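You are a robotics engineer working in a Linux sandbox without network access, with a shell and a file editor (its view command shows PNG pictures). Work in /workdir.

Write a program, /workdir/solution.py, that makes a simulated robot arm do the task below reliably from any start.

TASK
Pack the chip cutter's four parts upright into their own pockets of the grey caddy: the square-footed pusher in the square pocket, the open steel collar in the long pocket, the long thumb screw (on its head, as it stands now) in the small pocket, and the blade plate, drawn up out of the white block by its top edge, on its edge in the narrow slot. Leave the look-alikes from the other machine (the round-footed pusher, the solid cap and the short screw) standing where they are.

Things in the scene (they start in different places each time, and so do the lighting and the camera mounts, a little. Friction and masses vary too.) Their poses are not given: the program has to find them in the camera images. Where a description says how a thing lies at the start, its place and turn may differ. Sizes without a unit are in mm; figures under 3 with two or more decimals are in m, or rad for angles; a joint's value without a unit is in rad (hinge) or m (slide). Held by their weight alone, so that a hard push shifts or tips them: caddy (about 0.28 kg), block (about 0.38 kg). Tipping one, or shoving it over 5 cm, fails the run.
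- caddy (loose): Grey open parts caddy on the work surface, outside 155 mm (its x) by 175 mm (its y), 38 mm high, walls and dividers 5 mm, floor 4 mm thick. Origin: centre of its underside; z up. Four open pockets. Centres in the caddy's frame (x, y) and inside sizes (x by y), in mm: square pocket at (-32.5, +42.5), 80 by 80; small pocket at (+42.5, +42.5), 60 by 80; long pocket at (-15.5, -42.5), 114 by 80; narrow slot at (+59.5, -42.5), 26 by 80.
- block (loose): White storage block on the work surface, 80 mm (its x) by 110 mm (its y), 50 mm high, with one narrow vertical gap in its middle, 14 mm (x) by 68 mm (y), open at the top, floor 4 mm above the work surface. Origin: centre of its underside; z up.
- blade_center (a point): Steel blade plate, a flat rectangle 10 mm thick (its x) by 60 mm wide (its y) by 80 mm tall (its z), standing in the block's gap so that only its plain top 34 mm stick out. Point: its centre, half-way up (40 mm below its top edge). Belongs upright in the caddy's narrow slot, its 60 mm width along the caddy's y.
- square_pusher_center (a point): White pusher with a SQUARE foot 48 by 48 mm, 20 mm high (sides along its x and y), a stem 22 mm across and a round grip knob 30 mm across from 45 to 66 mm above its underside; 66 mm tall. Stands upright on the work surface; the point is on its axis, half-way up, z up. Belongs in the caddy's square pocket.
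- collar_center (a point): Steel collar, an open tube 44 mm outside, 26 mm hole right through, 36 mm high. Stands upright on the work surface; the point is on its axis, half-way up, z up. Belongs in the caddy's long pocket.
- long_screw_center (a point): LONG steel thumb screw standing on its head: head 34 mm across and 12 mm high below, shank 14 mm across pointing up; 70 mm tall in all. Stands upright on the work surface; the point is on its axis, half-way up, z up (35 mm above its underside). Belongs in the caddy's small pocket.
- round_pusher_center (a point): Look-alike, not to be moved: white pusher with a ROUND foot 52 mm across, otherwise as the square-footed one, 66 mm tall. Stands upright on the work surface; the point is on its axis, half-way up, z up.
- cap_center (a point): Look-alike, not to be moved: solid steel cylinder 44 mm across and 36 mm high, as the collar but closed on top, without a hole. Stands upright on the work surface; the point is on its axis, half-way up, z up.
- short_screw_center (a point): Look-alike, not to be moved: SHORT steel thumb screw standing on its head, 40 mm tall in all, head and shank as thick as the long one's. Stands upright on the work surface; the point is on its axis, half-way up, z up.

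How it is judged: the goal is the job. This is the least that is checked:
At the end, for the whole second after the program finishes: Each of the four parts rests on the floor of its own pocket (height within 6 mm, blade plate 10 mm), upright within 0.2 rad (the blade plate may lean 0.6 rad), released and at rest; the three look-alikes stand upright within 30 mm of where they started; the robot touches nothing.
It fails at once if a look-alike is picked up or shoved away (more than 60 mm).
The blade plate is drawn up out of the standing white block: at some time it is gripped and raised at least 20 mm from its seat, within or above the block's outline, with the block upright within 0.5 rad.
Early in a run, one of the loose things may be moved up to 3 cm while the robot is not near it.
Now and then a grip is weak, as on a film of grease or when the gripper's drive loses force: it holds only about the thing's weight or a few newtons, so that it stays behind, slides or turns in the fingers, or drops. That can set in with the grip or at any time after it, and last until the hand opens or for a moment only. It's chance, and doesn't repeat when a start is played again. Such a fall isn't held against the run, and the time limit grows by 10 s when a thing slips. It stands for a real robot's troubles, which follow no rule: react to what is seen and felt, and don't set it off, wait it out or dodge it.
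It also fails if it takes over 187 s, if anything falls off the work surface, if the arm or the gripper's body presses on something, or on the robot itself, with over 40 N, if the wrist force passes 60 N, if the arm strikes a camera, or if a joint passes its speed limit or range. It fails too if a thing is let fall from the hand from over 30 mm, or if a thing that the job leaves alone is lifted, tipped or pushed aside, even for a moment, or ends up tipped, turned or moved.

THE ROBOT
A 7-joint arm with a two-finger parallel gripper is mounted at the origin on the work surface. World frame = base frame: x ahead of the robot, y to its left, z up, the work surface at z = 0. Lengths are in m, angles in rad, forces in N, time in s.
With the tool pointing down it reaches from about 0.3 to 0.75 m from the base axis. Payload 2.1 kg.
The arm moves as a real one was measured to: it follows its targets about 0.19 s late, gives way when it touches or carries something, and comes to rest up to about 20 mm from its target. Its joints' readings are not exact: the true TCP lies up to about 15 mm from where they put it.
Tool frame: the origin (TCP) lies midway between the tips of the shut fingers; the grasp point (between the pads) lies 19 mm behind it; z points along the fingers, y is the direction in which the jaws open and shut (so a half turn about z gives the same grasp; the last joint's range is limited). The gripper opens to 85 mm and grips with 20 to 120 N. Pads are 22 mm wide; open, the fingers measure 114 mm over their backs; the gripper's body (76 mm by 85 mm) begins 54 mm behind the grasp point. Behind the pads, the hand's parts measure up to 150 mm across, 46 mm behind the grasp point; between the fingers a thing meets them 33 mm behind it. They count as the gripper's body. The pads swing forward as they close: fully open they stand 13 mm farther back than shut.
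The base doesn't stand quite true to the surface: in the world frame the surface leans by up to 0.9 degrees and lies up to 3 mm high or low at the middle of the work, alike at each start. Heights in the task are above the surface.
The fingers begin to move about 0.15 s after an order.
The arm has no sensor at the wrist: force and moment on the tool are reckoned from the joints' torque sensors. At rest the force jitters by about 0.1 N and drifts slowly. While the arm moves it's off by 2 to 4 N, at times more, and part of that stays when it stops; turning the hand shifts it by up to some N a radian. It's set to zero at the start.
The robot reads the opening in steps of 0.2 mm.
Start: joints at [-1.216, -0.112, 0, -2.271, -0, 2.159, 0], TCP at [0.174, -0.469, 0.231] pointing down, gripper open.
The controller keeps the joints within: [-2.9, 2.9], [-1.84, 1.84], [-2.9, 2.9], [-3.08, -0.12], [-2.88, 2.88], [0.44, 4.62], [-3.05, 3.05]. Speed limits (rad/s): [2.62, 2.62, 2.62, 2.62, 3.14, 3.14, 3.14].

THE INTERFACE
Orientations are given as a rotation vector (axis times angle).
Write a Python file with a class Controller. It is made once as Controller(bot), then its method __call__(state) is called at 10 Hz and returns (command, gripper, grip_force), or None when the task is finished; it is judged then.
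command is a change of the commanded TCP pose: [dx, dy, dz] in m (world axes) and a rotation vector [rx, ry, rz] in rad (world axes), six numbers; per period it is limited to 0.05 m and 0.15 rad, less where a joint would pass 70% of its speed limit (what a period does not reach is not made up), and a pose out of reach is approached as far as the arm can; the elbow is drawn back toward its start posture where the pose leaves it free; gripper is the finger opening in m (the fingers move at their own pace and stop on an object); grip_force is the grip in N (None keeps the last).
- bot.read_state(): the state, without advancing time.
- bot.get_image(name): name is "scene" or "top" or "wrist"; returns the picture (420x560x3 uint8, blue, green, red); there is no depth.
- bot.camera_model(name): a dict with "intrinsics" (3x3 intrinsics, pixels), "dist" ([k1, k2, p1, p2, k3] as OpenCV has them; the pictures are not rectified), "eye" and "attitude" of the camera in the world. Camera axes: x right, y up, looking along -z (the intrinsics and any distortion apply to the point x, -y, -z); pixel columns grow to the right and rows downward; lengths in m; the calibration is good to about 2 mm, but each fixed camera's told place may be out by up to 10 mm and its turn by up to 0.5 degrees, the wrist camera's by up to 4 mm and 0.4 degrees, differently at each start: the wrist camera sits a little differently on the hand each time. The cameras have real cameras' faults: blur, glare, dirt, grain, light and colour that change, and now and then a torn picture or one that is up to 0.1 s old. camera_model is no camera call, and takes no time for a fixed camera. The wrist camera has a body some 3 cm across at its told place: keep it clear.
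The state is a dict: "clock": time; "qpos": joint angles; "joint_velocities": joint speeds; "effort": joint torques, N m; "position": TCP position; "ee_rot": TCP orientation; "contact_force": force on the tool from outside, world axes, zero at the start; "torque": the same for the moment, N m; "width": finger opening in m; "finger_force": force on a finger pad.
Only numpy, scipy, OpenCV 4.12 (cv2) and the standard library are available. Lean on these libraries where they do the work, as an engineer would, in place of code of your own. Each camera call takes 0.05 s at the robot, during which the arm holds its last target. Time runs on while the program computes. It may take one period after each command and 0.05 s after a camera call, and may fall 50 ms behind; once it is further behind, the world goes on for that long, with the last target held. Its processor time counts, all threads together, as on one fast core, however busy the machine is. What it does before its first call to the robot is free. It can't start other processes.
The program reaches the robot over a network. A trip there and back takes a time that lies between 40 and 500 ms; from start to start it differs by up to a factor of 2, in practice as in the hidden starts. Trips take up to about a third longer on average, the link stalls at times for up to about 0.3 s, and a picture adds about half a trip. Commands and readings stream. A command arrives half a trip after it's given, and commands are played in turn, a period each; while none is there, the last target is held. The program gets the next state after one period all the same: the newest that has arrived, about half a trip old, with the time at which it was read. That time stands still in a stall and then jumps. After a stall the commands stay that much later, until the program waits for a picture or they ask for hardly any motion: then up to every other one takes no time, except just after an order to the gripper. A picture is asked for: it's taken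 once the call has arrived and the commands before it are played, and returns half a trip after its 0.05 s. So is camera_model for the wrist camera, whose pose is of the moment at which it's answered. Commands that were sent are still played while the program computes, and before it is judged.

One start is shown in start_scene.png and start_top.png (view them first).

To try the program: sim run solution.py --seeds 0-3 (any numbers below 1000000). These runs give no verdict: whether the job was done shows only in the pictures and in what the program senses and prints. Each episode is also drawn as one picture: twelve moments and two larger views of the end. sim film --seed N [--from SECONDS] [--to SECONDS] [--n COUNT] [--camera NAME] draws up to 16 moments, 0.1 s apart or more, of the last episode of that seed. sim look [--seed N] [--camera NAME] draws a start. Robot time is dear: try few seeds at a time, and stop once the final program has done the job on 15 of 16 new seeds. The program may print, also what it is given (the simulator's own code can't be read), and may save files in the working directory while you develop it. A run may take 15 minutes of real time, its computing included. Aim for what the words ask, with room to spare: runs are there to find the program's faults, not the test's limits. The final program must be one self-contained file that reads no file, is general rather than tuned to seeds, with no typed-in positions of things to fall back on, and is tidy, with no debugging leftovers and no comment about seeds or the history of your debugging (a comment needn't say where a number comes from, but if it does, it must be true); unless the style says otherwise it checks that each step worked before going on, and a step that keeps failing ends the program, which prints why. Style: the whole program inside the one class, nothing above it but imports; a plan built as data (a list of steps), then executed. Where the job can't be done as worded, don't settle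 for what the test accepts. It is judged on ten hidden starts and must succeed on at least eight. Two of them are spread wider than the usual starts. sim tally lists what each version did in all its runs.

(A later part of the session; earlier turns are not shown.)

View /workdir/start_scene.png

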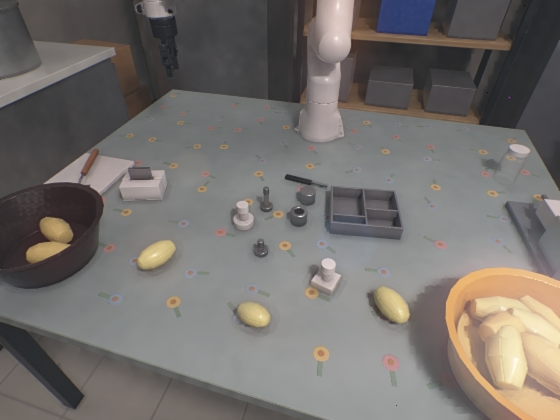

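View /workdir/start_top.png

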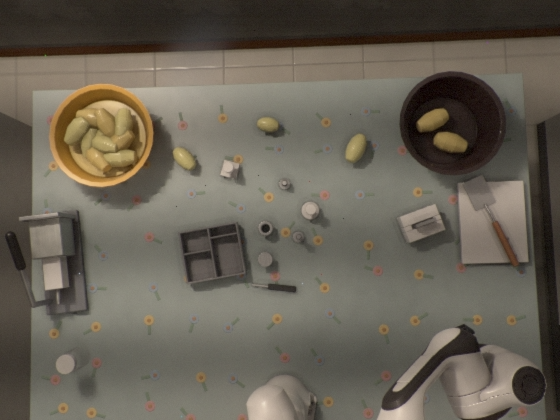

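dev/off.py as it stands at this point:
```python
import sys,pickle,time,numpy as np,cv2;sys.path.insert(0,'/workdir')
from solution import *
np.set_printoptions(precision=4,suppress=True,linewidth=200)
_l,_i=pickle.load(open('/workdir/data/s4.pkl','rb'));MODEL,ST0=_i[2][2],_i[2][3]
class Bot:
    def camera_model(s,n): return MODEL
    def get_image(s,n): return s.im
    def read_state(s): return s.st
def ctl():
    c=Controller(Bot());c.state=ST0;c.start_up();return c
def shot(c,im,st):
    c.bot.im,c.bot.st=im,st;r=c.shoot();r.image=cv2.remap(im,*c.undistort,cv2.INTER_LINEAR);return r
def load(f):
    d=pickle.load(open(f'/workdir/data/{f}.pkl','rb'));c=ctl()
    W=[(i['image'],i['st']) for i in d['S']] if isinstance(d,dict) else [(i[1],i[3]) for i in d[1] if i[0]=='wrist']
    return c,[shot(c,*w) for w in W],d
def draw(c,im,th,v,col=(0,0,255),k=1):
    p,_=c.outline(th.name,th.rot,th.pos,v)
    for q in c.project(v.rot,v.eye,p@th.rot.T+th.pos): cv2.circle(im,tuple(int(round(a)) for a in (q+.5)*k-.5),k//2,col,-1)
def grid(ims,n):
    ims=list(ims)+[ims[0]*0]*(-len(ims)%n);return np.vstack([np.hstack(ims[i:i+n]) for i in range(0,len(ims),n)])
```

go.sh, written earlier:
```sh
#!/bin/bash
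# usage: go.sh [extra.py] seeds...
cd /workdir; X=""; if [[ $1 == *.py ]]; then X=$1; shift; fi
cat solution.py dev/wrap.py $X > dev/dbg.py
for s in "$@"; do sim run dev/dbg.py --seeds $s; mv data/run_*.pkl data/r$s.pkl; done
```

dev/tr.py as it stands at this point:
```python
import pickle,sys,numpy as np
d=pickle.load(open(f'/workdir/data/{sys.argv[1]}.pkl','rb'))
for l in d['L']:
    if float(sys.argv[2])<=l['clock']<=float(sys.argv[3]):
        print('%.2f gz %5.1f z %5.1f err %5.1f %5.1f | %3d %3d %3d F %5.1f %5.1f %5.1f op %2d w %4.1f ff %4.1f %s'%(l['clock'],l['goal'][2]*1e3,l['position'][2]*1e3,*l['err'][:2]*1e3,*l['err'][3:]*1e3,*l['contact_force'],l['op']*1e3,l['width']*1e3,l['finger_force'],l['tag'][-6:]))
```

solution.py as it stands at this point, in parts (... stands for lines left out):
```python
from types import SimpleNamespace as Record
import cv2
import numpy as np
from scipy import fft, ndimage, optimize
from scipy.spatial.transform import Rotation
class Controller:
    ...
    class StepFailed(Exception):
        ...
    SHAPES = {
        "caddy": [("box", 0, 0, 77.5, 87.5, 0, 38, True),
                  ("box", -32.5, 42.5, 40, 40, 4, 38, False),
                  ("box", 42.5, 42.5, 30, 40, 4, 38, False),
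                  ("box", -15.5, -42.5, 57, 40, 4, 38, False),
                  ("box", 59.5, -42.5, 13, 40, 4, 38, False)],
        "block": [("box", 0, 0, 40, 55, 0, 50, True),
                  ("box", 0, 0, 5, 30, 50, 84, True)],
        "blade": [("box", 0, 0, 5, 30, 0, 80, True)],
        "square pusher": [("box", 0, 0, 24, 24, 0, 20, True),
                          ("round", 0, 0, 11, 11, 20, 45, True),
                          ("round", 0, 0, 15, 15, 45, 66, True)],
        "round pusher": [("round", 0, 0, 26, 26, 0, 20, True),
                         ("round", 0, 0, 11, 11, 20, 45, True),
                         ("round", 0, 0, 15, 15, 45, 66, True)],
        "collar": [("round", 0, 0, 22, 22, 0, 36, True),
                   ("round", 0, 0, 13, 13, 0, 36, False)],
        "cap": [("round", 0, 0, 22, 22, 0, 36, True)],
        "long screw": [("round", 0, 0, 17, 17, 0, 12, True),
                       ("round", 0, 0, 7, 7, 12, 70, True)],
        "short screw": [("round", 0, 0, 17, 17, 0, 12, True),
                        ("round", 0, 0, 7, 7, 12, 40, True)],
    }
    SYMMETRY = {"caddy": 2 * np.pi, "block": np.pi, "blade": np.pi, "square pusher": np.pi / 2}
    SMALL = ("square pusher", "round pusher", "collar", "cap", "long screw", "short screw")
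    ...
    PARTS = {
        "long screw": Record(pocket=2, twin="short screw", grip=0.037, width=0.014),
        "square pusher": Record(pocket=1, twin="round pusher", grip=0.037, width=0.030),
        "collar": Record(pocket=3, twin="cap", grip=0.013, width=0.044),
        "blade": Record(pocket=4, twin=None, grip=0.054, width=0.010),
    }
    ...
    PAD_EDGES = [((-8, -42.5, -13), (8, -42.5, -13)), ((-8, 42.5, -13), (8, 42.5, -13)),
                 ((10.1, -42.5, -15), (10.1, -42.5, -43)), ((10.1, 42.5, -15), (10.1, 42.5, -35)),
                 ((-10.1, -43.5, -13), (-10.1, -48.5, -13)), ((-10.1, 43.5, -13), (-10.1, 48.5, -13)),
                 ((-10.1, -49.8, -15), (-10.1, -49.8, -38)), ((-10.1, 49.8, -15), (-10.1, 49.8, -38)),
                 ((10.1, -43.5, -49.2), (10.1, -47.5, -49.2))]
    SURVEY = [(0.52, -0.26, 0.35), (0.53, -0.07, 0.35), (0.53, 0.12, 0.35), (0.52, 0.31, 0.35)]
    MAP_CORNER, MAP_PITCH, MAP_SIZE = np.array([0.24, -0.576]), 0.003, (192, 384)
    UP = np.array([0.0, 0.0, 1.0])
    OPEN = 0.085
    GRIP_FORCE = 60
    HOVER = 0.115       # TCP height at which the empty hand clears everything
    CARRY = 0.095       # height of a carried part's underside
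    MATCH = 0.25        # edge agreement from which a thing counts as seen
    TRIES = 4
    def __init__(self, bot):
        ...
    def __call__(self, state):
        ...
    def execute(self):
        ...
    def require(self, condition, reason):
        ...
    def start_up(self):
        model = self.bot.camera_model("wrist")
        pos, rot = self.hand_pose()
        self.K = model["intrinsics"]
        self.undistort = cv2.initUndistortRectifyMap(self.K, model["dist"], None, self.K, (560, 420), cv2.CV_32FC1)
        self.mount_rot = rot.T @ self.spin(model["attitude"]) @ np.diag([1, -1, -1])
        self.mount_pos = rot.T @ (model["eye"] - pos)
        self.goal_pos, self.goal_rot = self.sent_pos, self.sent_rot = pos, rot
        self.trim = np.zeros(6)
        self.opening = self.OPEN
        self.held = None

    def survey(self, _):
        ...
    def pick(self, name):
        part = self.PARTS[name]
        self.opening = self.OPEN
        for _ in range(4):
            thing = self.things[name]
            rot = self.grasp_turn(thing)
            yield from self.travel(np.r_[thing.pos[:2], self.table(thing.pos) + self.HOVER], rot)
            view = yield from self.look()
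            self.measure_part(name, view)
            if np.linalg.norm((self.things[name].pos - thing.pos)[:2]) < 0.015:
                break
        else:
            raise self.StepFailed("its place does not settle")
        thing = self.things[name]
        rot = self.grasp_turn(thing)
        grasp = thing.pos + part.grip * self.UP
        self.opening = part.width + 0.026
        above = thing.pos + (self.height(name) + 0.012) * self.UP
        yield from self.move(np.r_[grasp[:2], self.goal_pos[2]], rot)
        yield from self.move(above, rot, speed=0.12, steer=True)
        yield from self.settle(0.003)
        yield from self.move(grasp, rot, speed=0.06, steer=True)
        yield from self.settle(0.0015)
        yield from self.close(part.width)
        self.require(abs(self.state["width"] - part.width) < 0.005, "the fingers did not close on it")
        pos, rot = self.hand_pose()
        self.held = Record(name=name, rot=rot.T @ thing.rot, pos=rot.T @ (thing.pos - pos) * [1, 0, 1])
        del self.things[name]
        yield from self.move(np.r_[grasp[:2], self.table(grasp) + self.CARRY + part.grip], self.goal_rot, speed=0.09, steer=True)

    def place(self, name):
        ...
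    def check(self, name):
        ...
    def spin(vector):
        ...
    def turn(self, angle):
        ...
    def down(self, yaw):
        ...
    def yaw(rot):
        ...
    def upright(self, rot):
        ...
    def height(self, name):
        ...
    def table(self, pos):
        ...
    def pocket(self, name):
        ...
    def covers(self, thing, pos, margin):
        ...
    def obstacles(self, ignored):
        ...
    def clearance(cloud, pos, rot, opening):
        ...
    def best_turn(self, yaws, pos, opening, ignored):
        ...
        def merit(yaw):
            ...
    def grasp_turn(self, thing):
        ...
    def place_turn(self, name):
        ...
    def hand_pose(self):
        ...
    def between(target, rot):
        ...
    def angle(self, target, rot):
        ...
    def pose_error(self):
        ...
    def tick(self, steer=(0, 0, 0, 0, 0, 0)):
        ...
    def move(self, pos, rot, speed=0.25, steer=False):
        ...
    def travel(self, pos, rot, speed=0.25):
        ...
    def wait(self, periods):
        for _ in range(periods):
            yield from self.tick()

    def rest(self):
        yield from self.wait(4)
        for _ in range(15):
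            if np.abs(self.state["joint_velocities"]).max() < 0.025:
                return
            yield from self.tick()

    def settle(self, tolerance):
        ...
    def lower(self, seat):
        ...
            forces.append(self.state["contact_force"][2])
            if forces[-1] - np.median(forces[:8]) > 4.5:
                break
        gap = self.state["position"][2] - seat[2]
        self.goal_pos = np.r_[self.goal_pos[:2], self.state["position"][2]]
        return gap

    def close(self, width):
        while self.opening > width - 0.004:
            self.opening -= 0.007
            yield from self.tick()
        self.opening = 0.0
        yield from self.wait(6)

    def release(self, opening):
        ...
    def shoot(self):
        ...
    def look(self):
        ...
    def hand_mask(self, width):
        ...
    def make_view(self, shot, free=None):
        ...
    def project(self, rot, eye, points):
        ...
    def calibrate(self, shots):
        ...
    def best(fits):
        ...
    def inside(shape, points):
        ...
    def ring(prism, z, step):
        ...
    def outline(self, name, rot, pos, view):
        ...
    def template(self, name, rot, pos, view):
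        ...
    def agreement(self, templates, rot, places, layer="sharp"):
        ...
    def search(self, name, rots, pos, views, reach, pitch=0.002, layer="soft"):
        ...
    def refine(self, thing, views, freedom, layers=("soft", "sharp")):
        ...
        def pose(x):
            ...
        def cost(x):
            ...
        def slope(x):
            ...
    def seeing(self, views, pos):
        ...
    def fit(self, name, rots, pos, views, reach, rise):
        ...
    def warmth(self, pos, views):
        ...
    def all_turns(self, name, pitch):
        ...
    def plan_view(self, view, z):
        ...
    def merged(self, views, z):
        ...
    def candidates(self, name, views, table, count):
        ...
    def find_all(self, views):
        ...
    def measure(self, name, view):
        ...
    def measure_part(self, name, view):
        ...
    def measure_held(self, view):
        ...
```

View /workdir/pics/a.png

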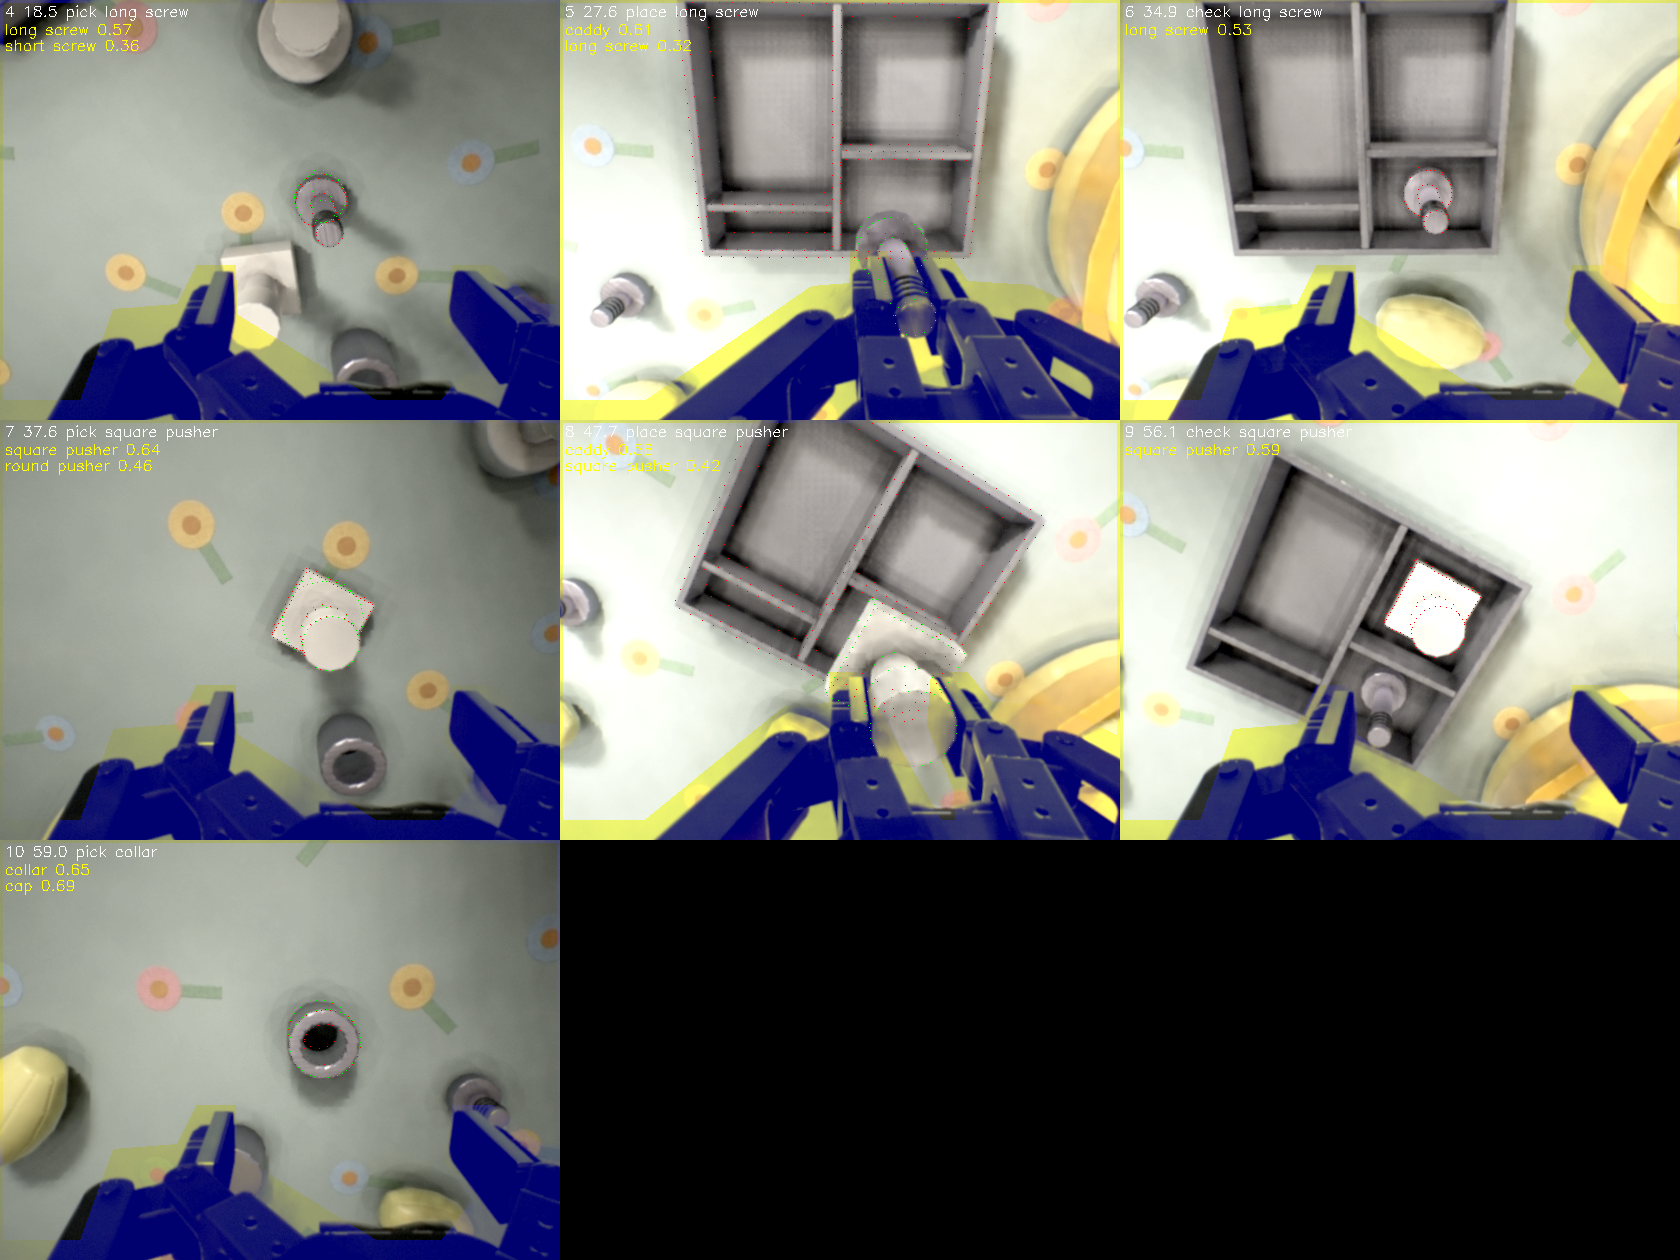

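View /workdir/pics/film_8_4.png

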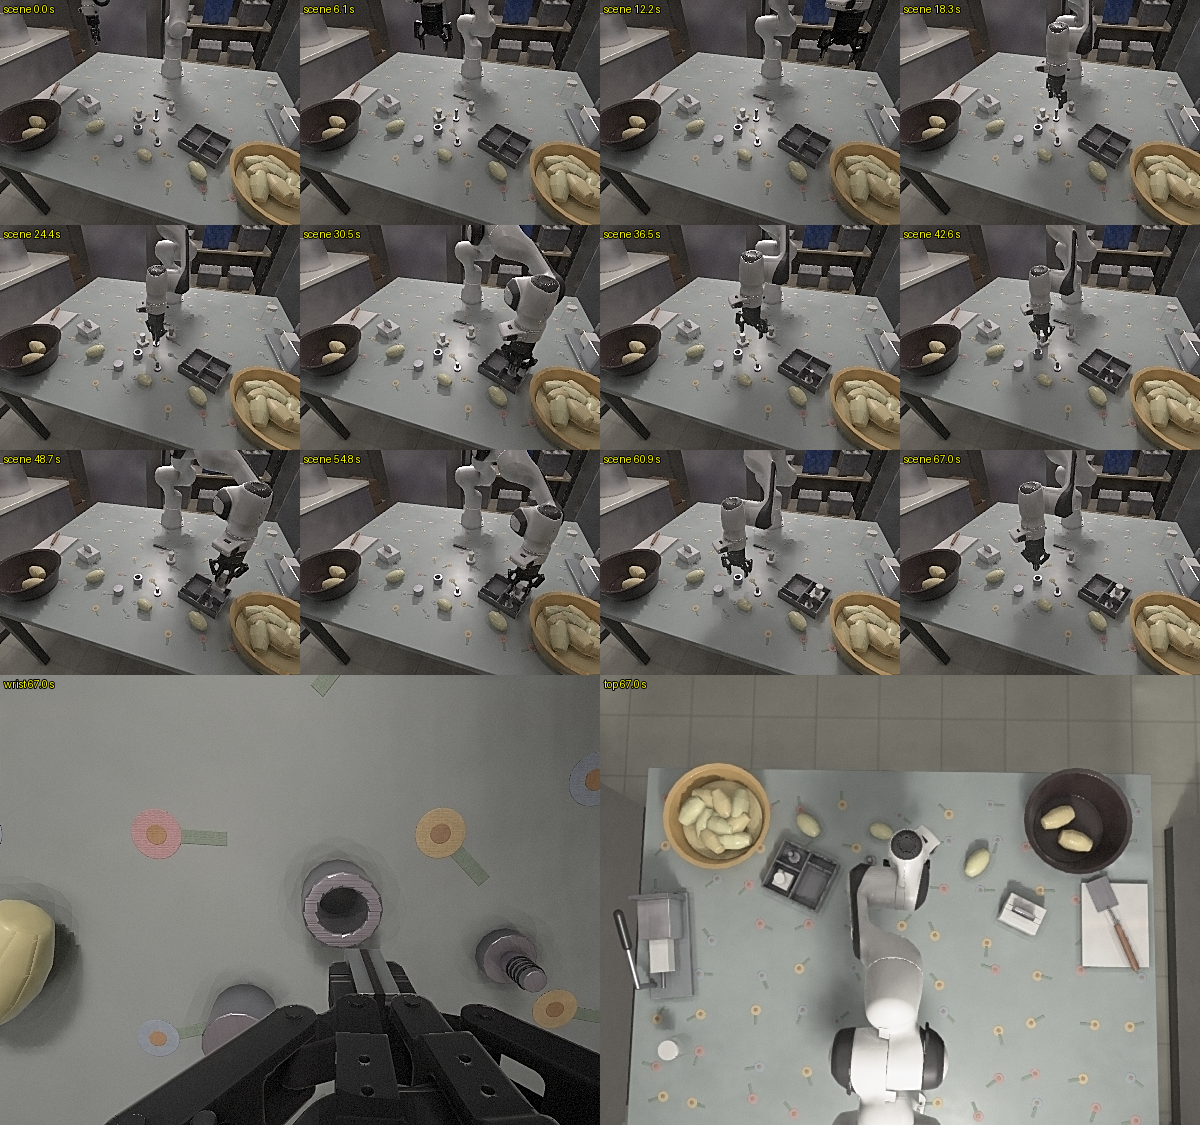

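```bash
cd /workdir; cat > dev/fr.py <<'E'
from off import *
DH=[(0,.333,0),(0,0,-1),(0,.316,1),(.0825,0,1),(-.0825,.384,-1),(0,0,1),(.088,0,1)]
def fk(q):
    Rm=np.eye(3);p=np.zeros(3);O=[];Z=[]
    for (a,d,al),t in zip(DH,q):
        p=p+Rm[:,0]*a;Rm=Rm@Rotation.from_rotvec([al*np.pi/2,0,0]).as_matrix();p=p+Rm[:,2]*d;Rm=Rm@Rotation.from_rotvec([0,0,t]).as_matrix();O.append(p);Z.append(Rm[:,2])
    return np.array(O),np.array(Z),Rm
def jac(l):
    O,Z,_=fk(l['qpos']);return np.vstack([np.cross(Z,l['position']-O).T,Z.T])
if __name__=='__main__':
    L=pickle.load(open('data/r4.pkl','rb'))['L']
    for l in L[::150]:
        O,Z,Rm=fk(l['qpos']);print((l['position']-O[-1])@Rm,Rotation.from_matrix(Rm.T@Rotation.from_rotvec(l['ee_rot']).as_matrix()).as_rotvec())
    # planar-joint offsets at quasi-rest
    A=[];B=[];sg=np.zeros(7);ref=L[0]['qpos'].copy()
    for k,l in enumerate(L):
        d=l['qpos']-ref;m=abs(d)>.0015;sg[m]=np.sign(d[m]);ref[m]=l['qpos'][m]
        if k>8 and np.ptp([x['goal'] for x in L[k-7:k+1]],axis=0).max()<1e-4 and abs(l['joint_velocities']).max()<.04:
            e=l['err']+L[k-6]['trim'];J=jac(l);dq=np.linalg.lstsq(J[:,[0,1,3,4,5,6]],e,rcond=None)[0]
            if k%2==0:print('%.1f'%l['clock'],np.round(dq*1e3,1),sg[[0,1,3,4,5,6]],sg[2])
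    for f in ('p0','s4'):
        log,imgs=pickle.load(open(f'data/{f}.pkl','rb'))
        for n,im,m,st in imgs[2:]:
            k=max(i for i,x in enumerate(log) if x[0]['clock']<st['clock']-.3) if st['clock']>2 else None
            if k: print(f,log[k][0]['qpos']-log[k-14][0]['qpos'])
E
python3 dev/fr.py
```

```text
[-0.     -0.      0.2804] [ 0.  0. -0.]
[-0.     -0.      0.2804] [ 0. -0.  0.]
[-0.     -0.      0.2804] [ 0. -0.  0.]
[-0.     -0.      0.2804] [ 0. -0.  0.]
6.0 [ -4.8 -26.7 -28.4  15.6   2.1  14. ] [ 1. -1. -1.  1. -1.  1.] 1.0
21.5 [  0.2  -1.9  -2.8  43.1  12.3 -38.8] [-1.  1. -1.  1.  1. -1.] 1.0
21.7 [  0.3  -0.5  -0.2  43.2  10.5 -37. ] [-1.  1. -1.  1.  1. -1.] 1.0
21.9 [  0.5   1.2   2.8  42.5   9.2 -35.1] [-1.  1. -1.  1.  1. -1.] 1.0
22.1 [  0.6   2.4   5.4  42.    7.8 -33.2] [-1.  1. -1.  1.  1. -1.] 1.0
22.3 [  0.8   3.6   6.8  41.8   6.5 -31.2] [-1.  1.  1.  1.  1. -1.] 1.0
22.5 [  1.    4.8   7.9  41.1   5.2 -28.9] [-1.  1.  1.  1.  1. -1.] 1.0
22.7 [  1.1   6.    9.3  39.7   3.9 -26.4] [-1.  1.  1.  1.  1. -1.] 1.0
22.9 [  1.1   7.2  10.5  37.8   2.5 -23.9] [-1.  1.  1.  1.  1. -1.] 1.0
23.1 [  1.1   7.8  10.9  36.4   1.9 -22.4] [-1.  1.  1.  1.  1. -1.] 1.0
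23.3 [  1.1   7.8  10.8  35.7   1.9 -21.9] [-1.  1.  1.  1.  1. -1.] 1.0
23.5 [  1.2   7.7  10.2  35.1   1.8 -21.5] [-1.  1.  1.  1.  1. -1.] 1.0
29.6 [  2.3  16.7  35.4  14.1 -14.1  16.7] [1. 1. 1. 1. 1. 1.] -1.0
37.0 [  4.6 -26.6 -31.   23.7  18.6 -24.9] [-1. -1. -1.  1.  1. -1.] -1.0
40.2 [  0.    0.3   0.5  35.5  10.1 -37.1] [-1.  1. -1.  1.  1. -1.] 1.0
40.4 [  0.1   1.8   5.1  35.2   6.2 -36.7] [-1.  1. -1.  1.  1. -1.] 1.0
40.6 [ -0.    4.8   9.3  35.3   3.2 -36.8] [-1.  1. -1.  1.  1. -1.] 1.0
40.8 [  0.    9.2  12.7  35.2   2.1 -36.8] [-1.  1.  1.  1.  1. -1.] 1.0
41.0 [ -0.   12.6  15.7  34.8   0.3 -36.4] [-1.  1.  1.  1.  1. -1.] 1.0
41.2 [ -0.1  13.9  17.   33.9  -1.5 -35.6] [-1.  1.  1.  1.  1. -1.] 1.0
41.4 [ -0.1  13.5  17.3  33.   -3.3 -34.6] [-1.  1.  1.  1.  1. -1.] 1.0
41.6 [  0.   13.8  18.3  32.   -5.1 -33.5] [-1.  1.  1.  1.  1. -1.] 1.0
41.8 [ -0.1  11.9  16.8  30.9  -6.1 -32.5] [-1.  1.  1.  1.  1. -1.] 1.0
42.0 [ -0.   11.3  16.2  30.3  -6.  -32.1] [-1.  1.  1.  1.  1. -1.] 1.0
42.2 [ -0.1  10.9  15.   29.5  -6.  -31.6] [-1.  1.  1.  1.  1. -1.] 1.0
46.0 [  5.6  13.6  40.   -6.6 -43.9  18.9] [ 1.  1.  1. -1. -1.  1.] -1.0
46.2 [  5.4  13.4  38.4  -1.8 -42.9  16.4] [ 1.  1.  1. -1. -1.  1.] -1.0
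46.4 [  4.1  13.1  38.1   3.8 -42.7  13.6] [ 1.  1.  1. -1. -1.  1.] -1.0
46.6 [  3.7  12.9  37.9   8.5 -42.7  11.1] [ 1.  1.  1. -1. -1.  1.] -1.0
46.8 [  3.6  12.7  37.7  11.3 -42.6   8.8] [ 1.  1.  1.  1. -1.  1.] -1.0
47.0 [  3.3  12.5  37.4  11.9 -42.4   6.8] [ 1.  1.  1.  1. -1.  1.] -1.0
49.7 [  2.1 -19.1 -22.5  11.8  14.4  19.9] [ 1.  1. -1.  1.  1.  1.] -1.0
49.9 [  2.5 -22.9 -28.7  11.7  15.8  20.2] [ 1.  1. -1.  1.  1.  1.] -1.0
50.1 [  2.2 -23.4 -29.2  11.8  15.8  20. ] [ 1.  1. -1.  1.  1.  1.] -1.0
50.3 [  2.1 -23.9 -26.8  11.8  13.3  19.5] [ 1.  1. -1.  1.  1.  1.] -1.0
50.5 [  2.2 -24.3 -24.   11.8  10.3  18.9] [ 1.  1. -1.  1.  1.  1.] -1.0
50.7 [  2.3 -24.4 -21.   11.8   7.5  18.7] [ 1.  1. -1.  1.  1.  1.] -1.0
50.9 [  2.4 -23.1 -17.8  11.8   4.2  18.1] [ 1.  1. -1.  1.  1.  1.] -1.0
60.6 [ -0.2 -12.2 -13.7   8.4  11.8 -10.6] [-1.  1. -1.  1.  1. -1.] 1.0
62.0 [-0.  -0.1  3.6  1.6  5.1 -4.5] [-1.  1. -1. -1.  1. -1.] 1.0
62.2 [-0.1  1.8  7.3  1.   2.3 -2.5] [-1.  1. -1. -1.  1. -1.] 1.0
62.4 [ 0.   5.7 11.9  0.7  0.8 -0.8] [-1.  1. -1. -1.  1. -1.] 1.0
62.6 [ 0.  10.  16.1  0.4 -0.5  1. ] [-1.  1. -1. -1.  1. -1.] 1.0
62.8 [ 0.2 14.  20.1  0.1 -1.9  2.9] [-1.  1.  1. -1.  1. -1.] 1.0
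63.0 [ 0.3 15.8 22.1 -0.2 -3.2  5. ] [-1.  1.  1. -1.  1. -1.] 1.0
63.2 [ 0.4 15.6 22.6 -0.6 -4.6  7.3] [-1.  1.  1. -1.  1. -1.] 1.0
63.4 [ 0.5 15.2 22.7 -1.1 -6.   9.7] [-1.  1.  1. -1.  1. -1.] 1.0
63.6 [ 0.6 15.4 23.3 -1.3 -7.4 12.1] [-1.  1.  1. -1.  1. -1.] 1.0
63.8 [ 0.7 13.6 21.5 -1.6 -7.4 12.7] [-1.  1.  1. -1.  1. -1.] 1.0
64.0 [ 0.7 13.3 19.9 -1.9 -7.4 13.5] [-1.  1.  1. -1.  1. -1.] 1.0
p0 [ 0.1514  0.0426 -0.0148  0.0376  0.      0.0088 -0.146 ]
p0 [ 0.1796 -0.0639  0.0042 -0.0598  0.0203 -0.      0.1717]
p0 [ 0.2043 -0.0065  0.0017 -0.0026  0.0116  0.004   0.202 ]
p0 [ 0.2112  0.1113 -0.0141  0.1126 -0.0292 -0.      0.2169]
p0 [-0.1418  0.1553 -0.0575  0.1061  0.      0.0446 -0.205 ]
p0 [-0.0421 -0.      0.0423  0.0004  0.     -0.     -0.5155]
p0 [ 0.0248 -0.     -0.0244 -0.      0.0001 -0.      0.5739]
p0 [-0.0155 -0.      0.016   0.0001 -0.0001  0.0001  0.0019]
p0 [-0.0165  0.      0.0167  0.0001 -0.     -0.0001  0.001 ]
p0 [-0.0165  0.      0.0167  0.0001 -0.     -0.0001  0.001 ]
p0 [-0.0165  0.      0.0167  0.0001 -0.     -0.0001  0.001 ]
s4 [ 0.3903  0.2451  0.1726  0.5354 -0.0206 -0.2798 -0.3325]
s4 [ 0.2644 -0.0816  0.0538 -0.0915  0.0006 -0.0038  0.2851]
s4 [ 0.2738 -0.0035  0.0664 -0.0059  0.0071 -0.      0.3369]
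s4 [ 0.2985  0.1626  0.04    0.1932 -0.0419 -0.0194  0.3395]
s4 [-0.2323 -0.0285 -0.2702 -0.5222  0.0374  0.4704 -0.4908]
```

```bash
cd /workdir; cat > dev/fr2.py <<'E'
from fr import *
def series(f):
    d=pickle.load(open(f'data/{f}.pkl','rb'))
    if isinstance(d,dict):
        L=d['L'];return [(l,np.r_[l['goal']+l['trim'][:3]],(Rotation.from_rotvec(l['trim'][3:])*Rotation.from_rotvec(l['err'][3:])*Rotation.from_rotvec(l['ee_rot']))) for l in L]
    r=Rotation.from_rotvec(d[0][0][0]['ee_rot']);o=[]
    for st,c,p in d[0]:
        r=Rotation.from_rotvec(c[0][3:])*r;o.append((st,p,r))
    return o
rows=[]
for f in ('p0','s4','s6','r4'):
    S=series(f)
    for k in range(9,len(S)):
        l=S[k][0];P=np.array([s[1] for s in S[k-7:k-3]]);v=l['joint_velocities']
        if np.ptp(P,axis=0).max()<.0052 and abs(v).max()<.08 and l['finger_force']<1e9:
            p,r=S[k-6][1:];e=np.r_[p-l['position'],(r*Rotation.from_rotvec(l['ee_rot']).inv()).as_rotvec()];J=jac(l)
            if abs(e[:3]).max()<.03: rows.append((J,e,np.linalg.pinv(J)@e,v,l['qpos']))
Kq=np.array([40,30,50,25,35,25,10.]);Kx=np.array([750,750,750,15,15,15.])
for sx in (400,750):
  Kx[:3]=sx
  for j in range(7):
    t=np.array([((J.T@(Kx*e)+Kq*dq)[j],v[j]) for J,e,dq,v,q in rows if abs(v[j])>.008])
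    a,b=t[t[:,1]>0,0],t[t[:,1]<0,0]
    print(sx,j+1,len(a),len(b),np.percentile(a,[15,50,85]).round(2),np.percentile(b,[15,50,85]).round(2))
E
python3 dev/fr2.py
```

```text
400 1 91 58 [-0.07  0.47  0.92] [-0.31 -0.03  0.2 ]
400 2 64 10 [-0.89 -0.51  0.11] [-3.17 -2.92 -1.61]
400 3 64 88 [-0.41  0.86  1.57] [-0.11  0.42  1.12]
400 4 53 15 [1.35 1.56 2.32] [-0.81  0.06  0.18]
400 5 28 10 [0.87 1.08 1.34] [-0.02  0.    0.55]
400 6 53 9 [0.46 0.73 0.82] [-1.28 -1.13 -0.94]
400 7 30 17 [0.49 0.51 0.57] [-0.49 -0.4  -0.38]
750 1 91 58 [-0.24  1.04  1.9 ] [-0.1   0.38  0.6 ]
750 2 64 10 [-1.83 -0.87 -0.14] [-5.21 -4.94 -2.37]
750 3 64 88 [-0.18  1.19  2.15] [-0.23  0.85  2.07]
750 4 53 15 [2.14 2.46 3.51] [-1.07  0.26  0.48]
750 5 28 10 [1.14 1.36 1.42] [-0.02  0.01  0.58]
750 6 53 9 [0.43 0.86 1.19] [-1.34 -0.93 -0.66]
750 7 30 17 [0.49 0.51 0.57] [-0.49 -0.4  -0.38]
```

```bash
cd /workdir; python3 - <<'E'
s=open('solution.py').read()
a=s.index("    def tick(");b=s.index("    def close(")
s=s[:a]+'''    def jacobian(self):
        rot, pos, columns = np.eye(3), np.zeros(3), []
        for (length, offset, twist), angle in zip(self.LINKS, self.state["qpos"]):
            pos = pos + length * rot[:, 0]
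            rot = rot @ self.spin([twist * np.pi / 2, 0, 0]) @ self.turn(angle)
            pos = pos + offset * rot[:, 2]
            columns.append(np.r_[np.cross(rot[:, 2], self.state["position"] - pos), rot[:, 2]])
        return np.array(columns).T

    def friction_lead(self, motion):
        """How far the command must lead the goal to overcome the joints' friction."""
        jacobian = self.jacobian()
        self.direction = np.clip(self.direction + np.linalg.pinv(jacobian) @ motion / 0.002, -1, 1)
        stiffness = jacobian.T @ np.diag(self.HAND_STIFFNESS) @ jacobian + np.diag(self.JOINT_STIFFNESS)
        return jacobian @ np.linalg.solve(stiffness, self.direction * self.JOINT_FRICTION)

    def tick(self, motion=(0, 0, 0, 0, 0, 0), steer=(1, 1, 1, 1, 1, 1)):
        """One period. Along axes whose goal has stood still, the arm's remaining offset is trimmed away."""
        motion = np.array(motion, float)
        self.goal_pos, self.goal_rot = self.goal_pos + motion[:3], self.spin(motion[3:]) @ self.goal_rot
        self.calm += 1
        if abs(motion[2]) > 1e-5:
            self.calm[2] = 0
        if np.abs(np.delete(motion, 2)).max() > 1e-4:
            self.calm[:] = 0
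        error = self.pose_error()
        error -= np.clip(error, -self.SLACK, self.SLACK)
        change = np.clip(self.trim + 0.12 * error * steer * (self.calm > 7), -40 * self.SLACK, 40 * self.SLACK) - self.trim
        self.trim += change
        offset = self.trim + self.friction_lead(motion + 0.5 * change)
        pos, rot = self.goal_pos + offset[:3], self.spin(offset[3:]) @ self.goal_rot
        command = np.r_[pos - self.sent_pos, self.between(rot, self.sent_rot)]
        self.sent_pos, self.sent_rot = pos, rot
        yield command, self.opening, self.GRIP_FORCE
        if self.held:
            self.require(self.state["width"] > self.PARTS[self.held.name].width - 0.006, "it slipped out of the fingers")

    def move(self, pos, rot=None, speed=0.25):
        """A smooth straight move, on which the wrist never turns through the end of its range."""
        start_pos, start_rot = self.goal_pos, self.goal_rot
        rot = start_rot if rot is None else rot
        bearing = [np.arctan2(p[1], p[0]) for p in (start_pos, pos)]
        twist = [(self.yaw(r) - b + np.pi) % (2 * np.pi) - np.pi for r, b in zip((start_rot, rot), bearing)]
        swing = bearing[1] + twist[1] - bearing[0] - twist[0]
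        tilt = self.between(self.turn(-swing) @ rot, start_rot)
        distance = np.linalg.norm(pos - start_pos)
        duration = max(distance / speed, np.sqrt(6 * distance), abs(swing) / 0.85,
                       abs(twist[1] - twist[0]), np.linalg.norm(tilt) / 0.6)
        for u in np.linspace(0, 1, int(10 * duration) + 2)[1:]:
            share = u * u * (3 - 2 * u)
            way_rot = self.turn(share * swing) @ self.spin(share * tilt) @ start_rot
            yield from self.tick(np.r_[start_pos + share * (pos - start_pos) - self.goal_pos, self.between(way_rot, self.goal_rot)])

    def travel(self, pos, rot, speed=0.25):
        yield from self.move(pos, rot, speed)

    def wait(self, periods):
        for _ in range(periods):
            yield from self.tick(steer=0)

    def rest(self):
        yield from self.wait(5)
        for _ in range(15):
            if np.abs(self.state["joint_velocities"]).max() < 0.03:
                return
            yield from self.wait(1)

    def settle(self, tolerance):
        for period in range(25):
            error = self.pose_error()
            if (period > 2 and np.linalg.norm(error[:2]) < tolerance and abs(error[2]) < 2 * tolerance
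                    and np.linalg.norm(error[3:]) < 12 * tolerance):
                return
            yield from self.tick()

    def lower(self, seat):
        """Goes down until the held part bears on something; returns the height left to the seat."""
        forces = []
        while self.goal_pos[2] > seat[2] - 0.028:
            yield from self.tick([0, 0, -0.004 if self.goal_pos[2] > seat[2] + 0.006 else -0.0015, 0, 0, 0])
            forces.append(self.state["contact_force"][2])
            if forces[-1] - np.median(forces[:14]) > 4:
                break
        gap = self.state["position"][2] - seat[2]
        yield from self.tick([0, 0, 0.6 * (self.state["position"][2] - self.goal_pos[2]), 0, 0, 0])
        return gap

'''+s[b:]
s=s.replace(", steer=True","")
s=s.replace("        self.trim = np.zeros(6)\n","        self.trim, self.calm, self.direction = np.zeros(6), np.zeros(6), np.zeros(7)\n")
s=s.replace("    UP = ",'''    # The arm: Denavit-Hartenberg links (length, offset, quarter turns of twist) and a model of its give.
    LINKS = [(0, 0.333, 0), (0, 0, -1), (0, 0.316, 1), (0.0825, 0, 1), (-0.0825, 0.384, -1), (0, 0, 1), (0.088, 0, 1)]
    JOINT_STIFFNESS, HAND_STIFFNESS = [40, 30, 50, 25, 35, 25, 10], [400, 400, 400, 15, 15, 15]
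    JOINT_FRICTION = [0.25, 1.0, 0.2, 0.65, 0.35, 0.75, 0.35]
    SLACK = np.repeat([0.0006, 0.003], 3)
    UP = ''',1)
s=s.replace('''            self.opening -= 0.007
            yield from self.tick()''','''            self.opening -= 0.007
            yield from self.wait(1)''').replace('''            yield from self.tick()
            if self.state["width"] > opening''','''            yield from self.wait(1)
            if self.state["width"] > opening''')
open('solution.py','w').write(s)
E
cat > dev/x_mo.py <<'E'

def _sv(s,_):
    for p,yaw in (([.55,-.2,.22],-1.4),([.66,0.,.22],0.2),([.42,.1,.22],.5)):
        p=np.array(p)
        yield from s.move(p,s.down(yaw)); yield from s.rest(); s.tag='down'
        yield from s.move(p-[0,0,.035],speed=.1); yield from s.settle(.003); s.tag='down2'
        yield from s.move(p-[0,0,.08],speed=.06); yield from s.settle(.0015); s.tag='wait';yield from s.wait(6); s.tag='up'
        yield from s.move(p,speed=.09); yield from s.wait(6); s.tag='trav'
    s.plan=[]
Controller.survey=_sv
E
dev/go.sh dev/x_mo.py 20; cat > dev/pl.py <<'E'
import pickle,sys,numpy as np,cv2
L=pickle.load(open(f'/workdir/data/{sys.argv[1]}.pkl','rb'))['L'];t0,t1=map(float,sys.argv[2:4]);L=[l for l in L if t0<=l['clock']<=t1]
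T=np.array([l['clock'] for l in L]);W=1600;P=[]
def panel(name,Y,lo,hi,st):
    im=np.full((200,W,3),255,np.uint8);f=lambda y:199-(y-lo)/(hi-lo)*199
    for y in np.arange(lo,hi,st):cv2.line(im,(0,int(f(y))),(W,int(f(y))),(220,)*3 if abs(y)>1e-9 else (130,)*3);cv2.putText(im,'%g'%y,(0,int(f(y))),0,.35,(0,0,0))
    for t in range(int(t0)+1,int(t1)+1):x=int((t-t0)/(t1-t0)*W);cv2.line(im,(x,0),(x,199),(230,)*3);cv2.putText(im,str(t),(x,196),0,.3,(0,0,0))
    for y,c in zip(np.array(Y).T,((0,0,255),(0,160,0),(255,0,0))):cv2.polylines(im,[np.int32(np.c_[(T-t0)/(t1-t0)*W,np.clip(f(y),-5,205)])],False,c,1,16)
    cv2.putText(im,name,(40,14),0,.5,(0,0,0));P.append(im)
panel('z goal/actual',[(l['goal'][2]*1e3,l['position'][2]*1e3) for l in L],-20,260,20)
panel('err xyz',[l['err'][:3]*1e3 for l in L],-12,12,2)
panel('err rot',[l['err'][3:]*1e3 for l in L],-40,40,10)
panel('force',[l['contact_force'] for l in L],-12,16,2)
panel('open,width,ff',[(l['op']*1e3,l['width']*1e3,l['finger_force']) for l in L],0,90,10)
cv2.imwrite('/workdir/pics/b.png',np.vstack(P))
E
python3 dev/pl.py r20 0 26
```

View /workdir/pics/b.png

```text
seed 20: ran (27.97 s)
  peaks (forces smoothed over 0.04 s; joint_speed as a share of its limit): {'wrist_N': 1.29, 'joint_speed': 0.37}
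  printed:
    All four parts are packed.
seed 20 drawn, picture: /workdir/pics/film_9_20.png
1 run
```

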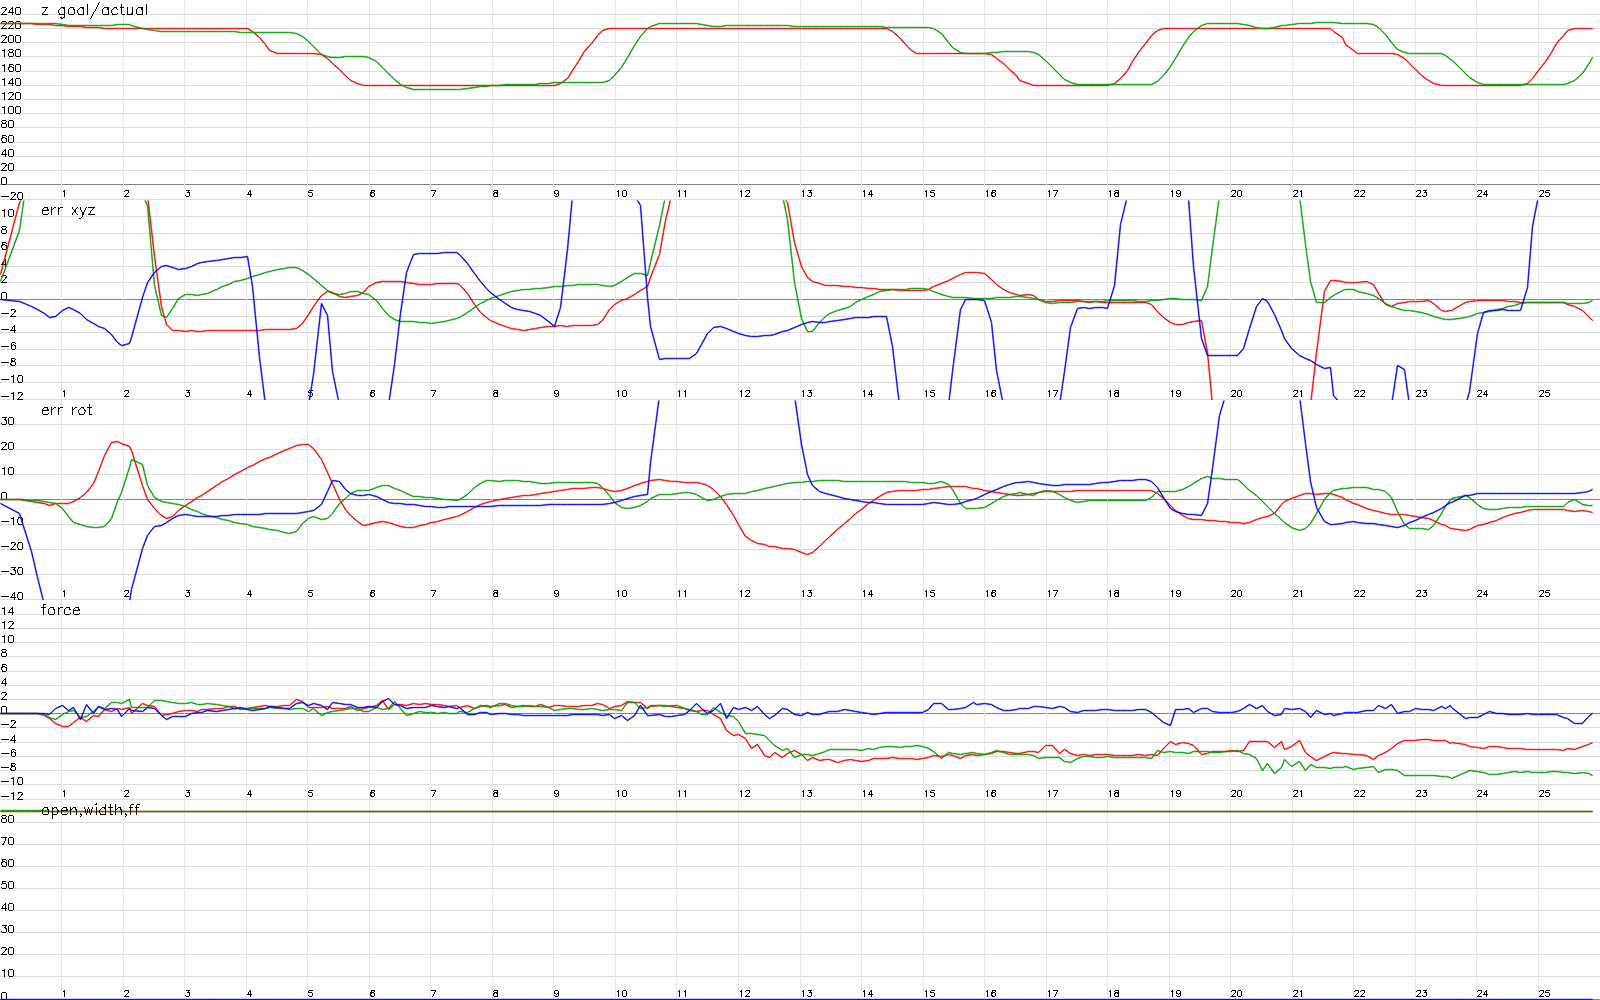

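```bash
cd /workdir; cat > dev/fr3.py <<'E'
from fr import *
L=pickle.load(open('data/r20.pkl','rb'))['L']
for t in (9,18,24.5):
    l=min(L,key=lambda l:abs(l['clock']-t));J=jac(l);b=np.arctan2(l['position'][1],l['position'][0]);Rz=Rotation.from_rotvec([0,0,-b]).as_matrix();T=np.kron(np.eye(2),Rz)
    C=T@J@np.linalg.inv(J.T@np.diag([400]*3+[15]*3)@J+np.diag([40,30,50,25,35,25,10]));sg=np.sign(np.linalg.pinv(J)@[0,0,1,0,0,0])
    M=(2*C*sg)[np.ix_([0,2,4],[1,3,5])]*1e3;print(sg,'\n',M,M@[1,.65,.75])
    for tau in ([.7,.3,.9],[.8,.2,.9],[.9,.1,.85],[.7,.4,.95]):print(tau,M@tau)
E
python3 dev/fr3.py
```

```text
[-1. -1.  1.  1.  1. -1. -1.] 
 [[-3.6796  5.8442 -3.7755]
 [ 6.1398  1.0757  3.5193]
 [-7.8129  8.4368 30.2865]] [-2.7125  9.4785 20.386 ]
[0.7, 0.3, 0.9] [-4.2204  7.788  24.3199]
[0.8, 0.2, 0.9] [-5.1728  8.2944 22.6949]
[0.9, 0.1, 0.85] [-5.9364  8.6248 19.5556]
[0.7, 0.4, 0.95] [-3.8248  8.0715 26.6779]
[-1. -1.  1.  1.  1. -1. -1.] 
 [[-3.507   5.722  -4.1932]
 [ 5.7786  1.0082  3.3526]
 [-5.8158  6.6749 29.3307]] [-2.9326  8.9484 20.5208]
[0.7, 0.3, 0.9] [-4.5121  7.3649 24.329 ]
[0.8, 0.2, 0.9] [-5.435   7.8419 23.0799]
[0.9, 0.1, 0.85] [-6.1483  8.1513 20.3643]
[0.7, 0.4, 0.95] [-4.1496  7.6333 26.463 ]
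[ 1. -1. -1.  1.  1. -1. -1.] 
 [[ -3.6531   5.5732  -3.5478]
 [  6.4151   1.7347   4.1177]
 [-13.1176  10.6628  30.1969]] [-2.6914 10.631  16.4608]
[0.7, 0.3, 0.9] [-4.0783  8.7169 21.1937]
[0.8, 0.2, 0.9] [-5.0009  9.185  18.8156]
[0.9, 0.1, 0.85] [-5.7461  9.4471 14.9278]
[0.7, 0.4, 0.95] [-3.6983  9.0963 23.7698]
```

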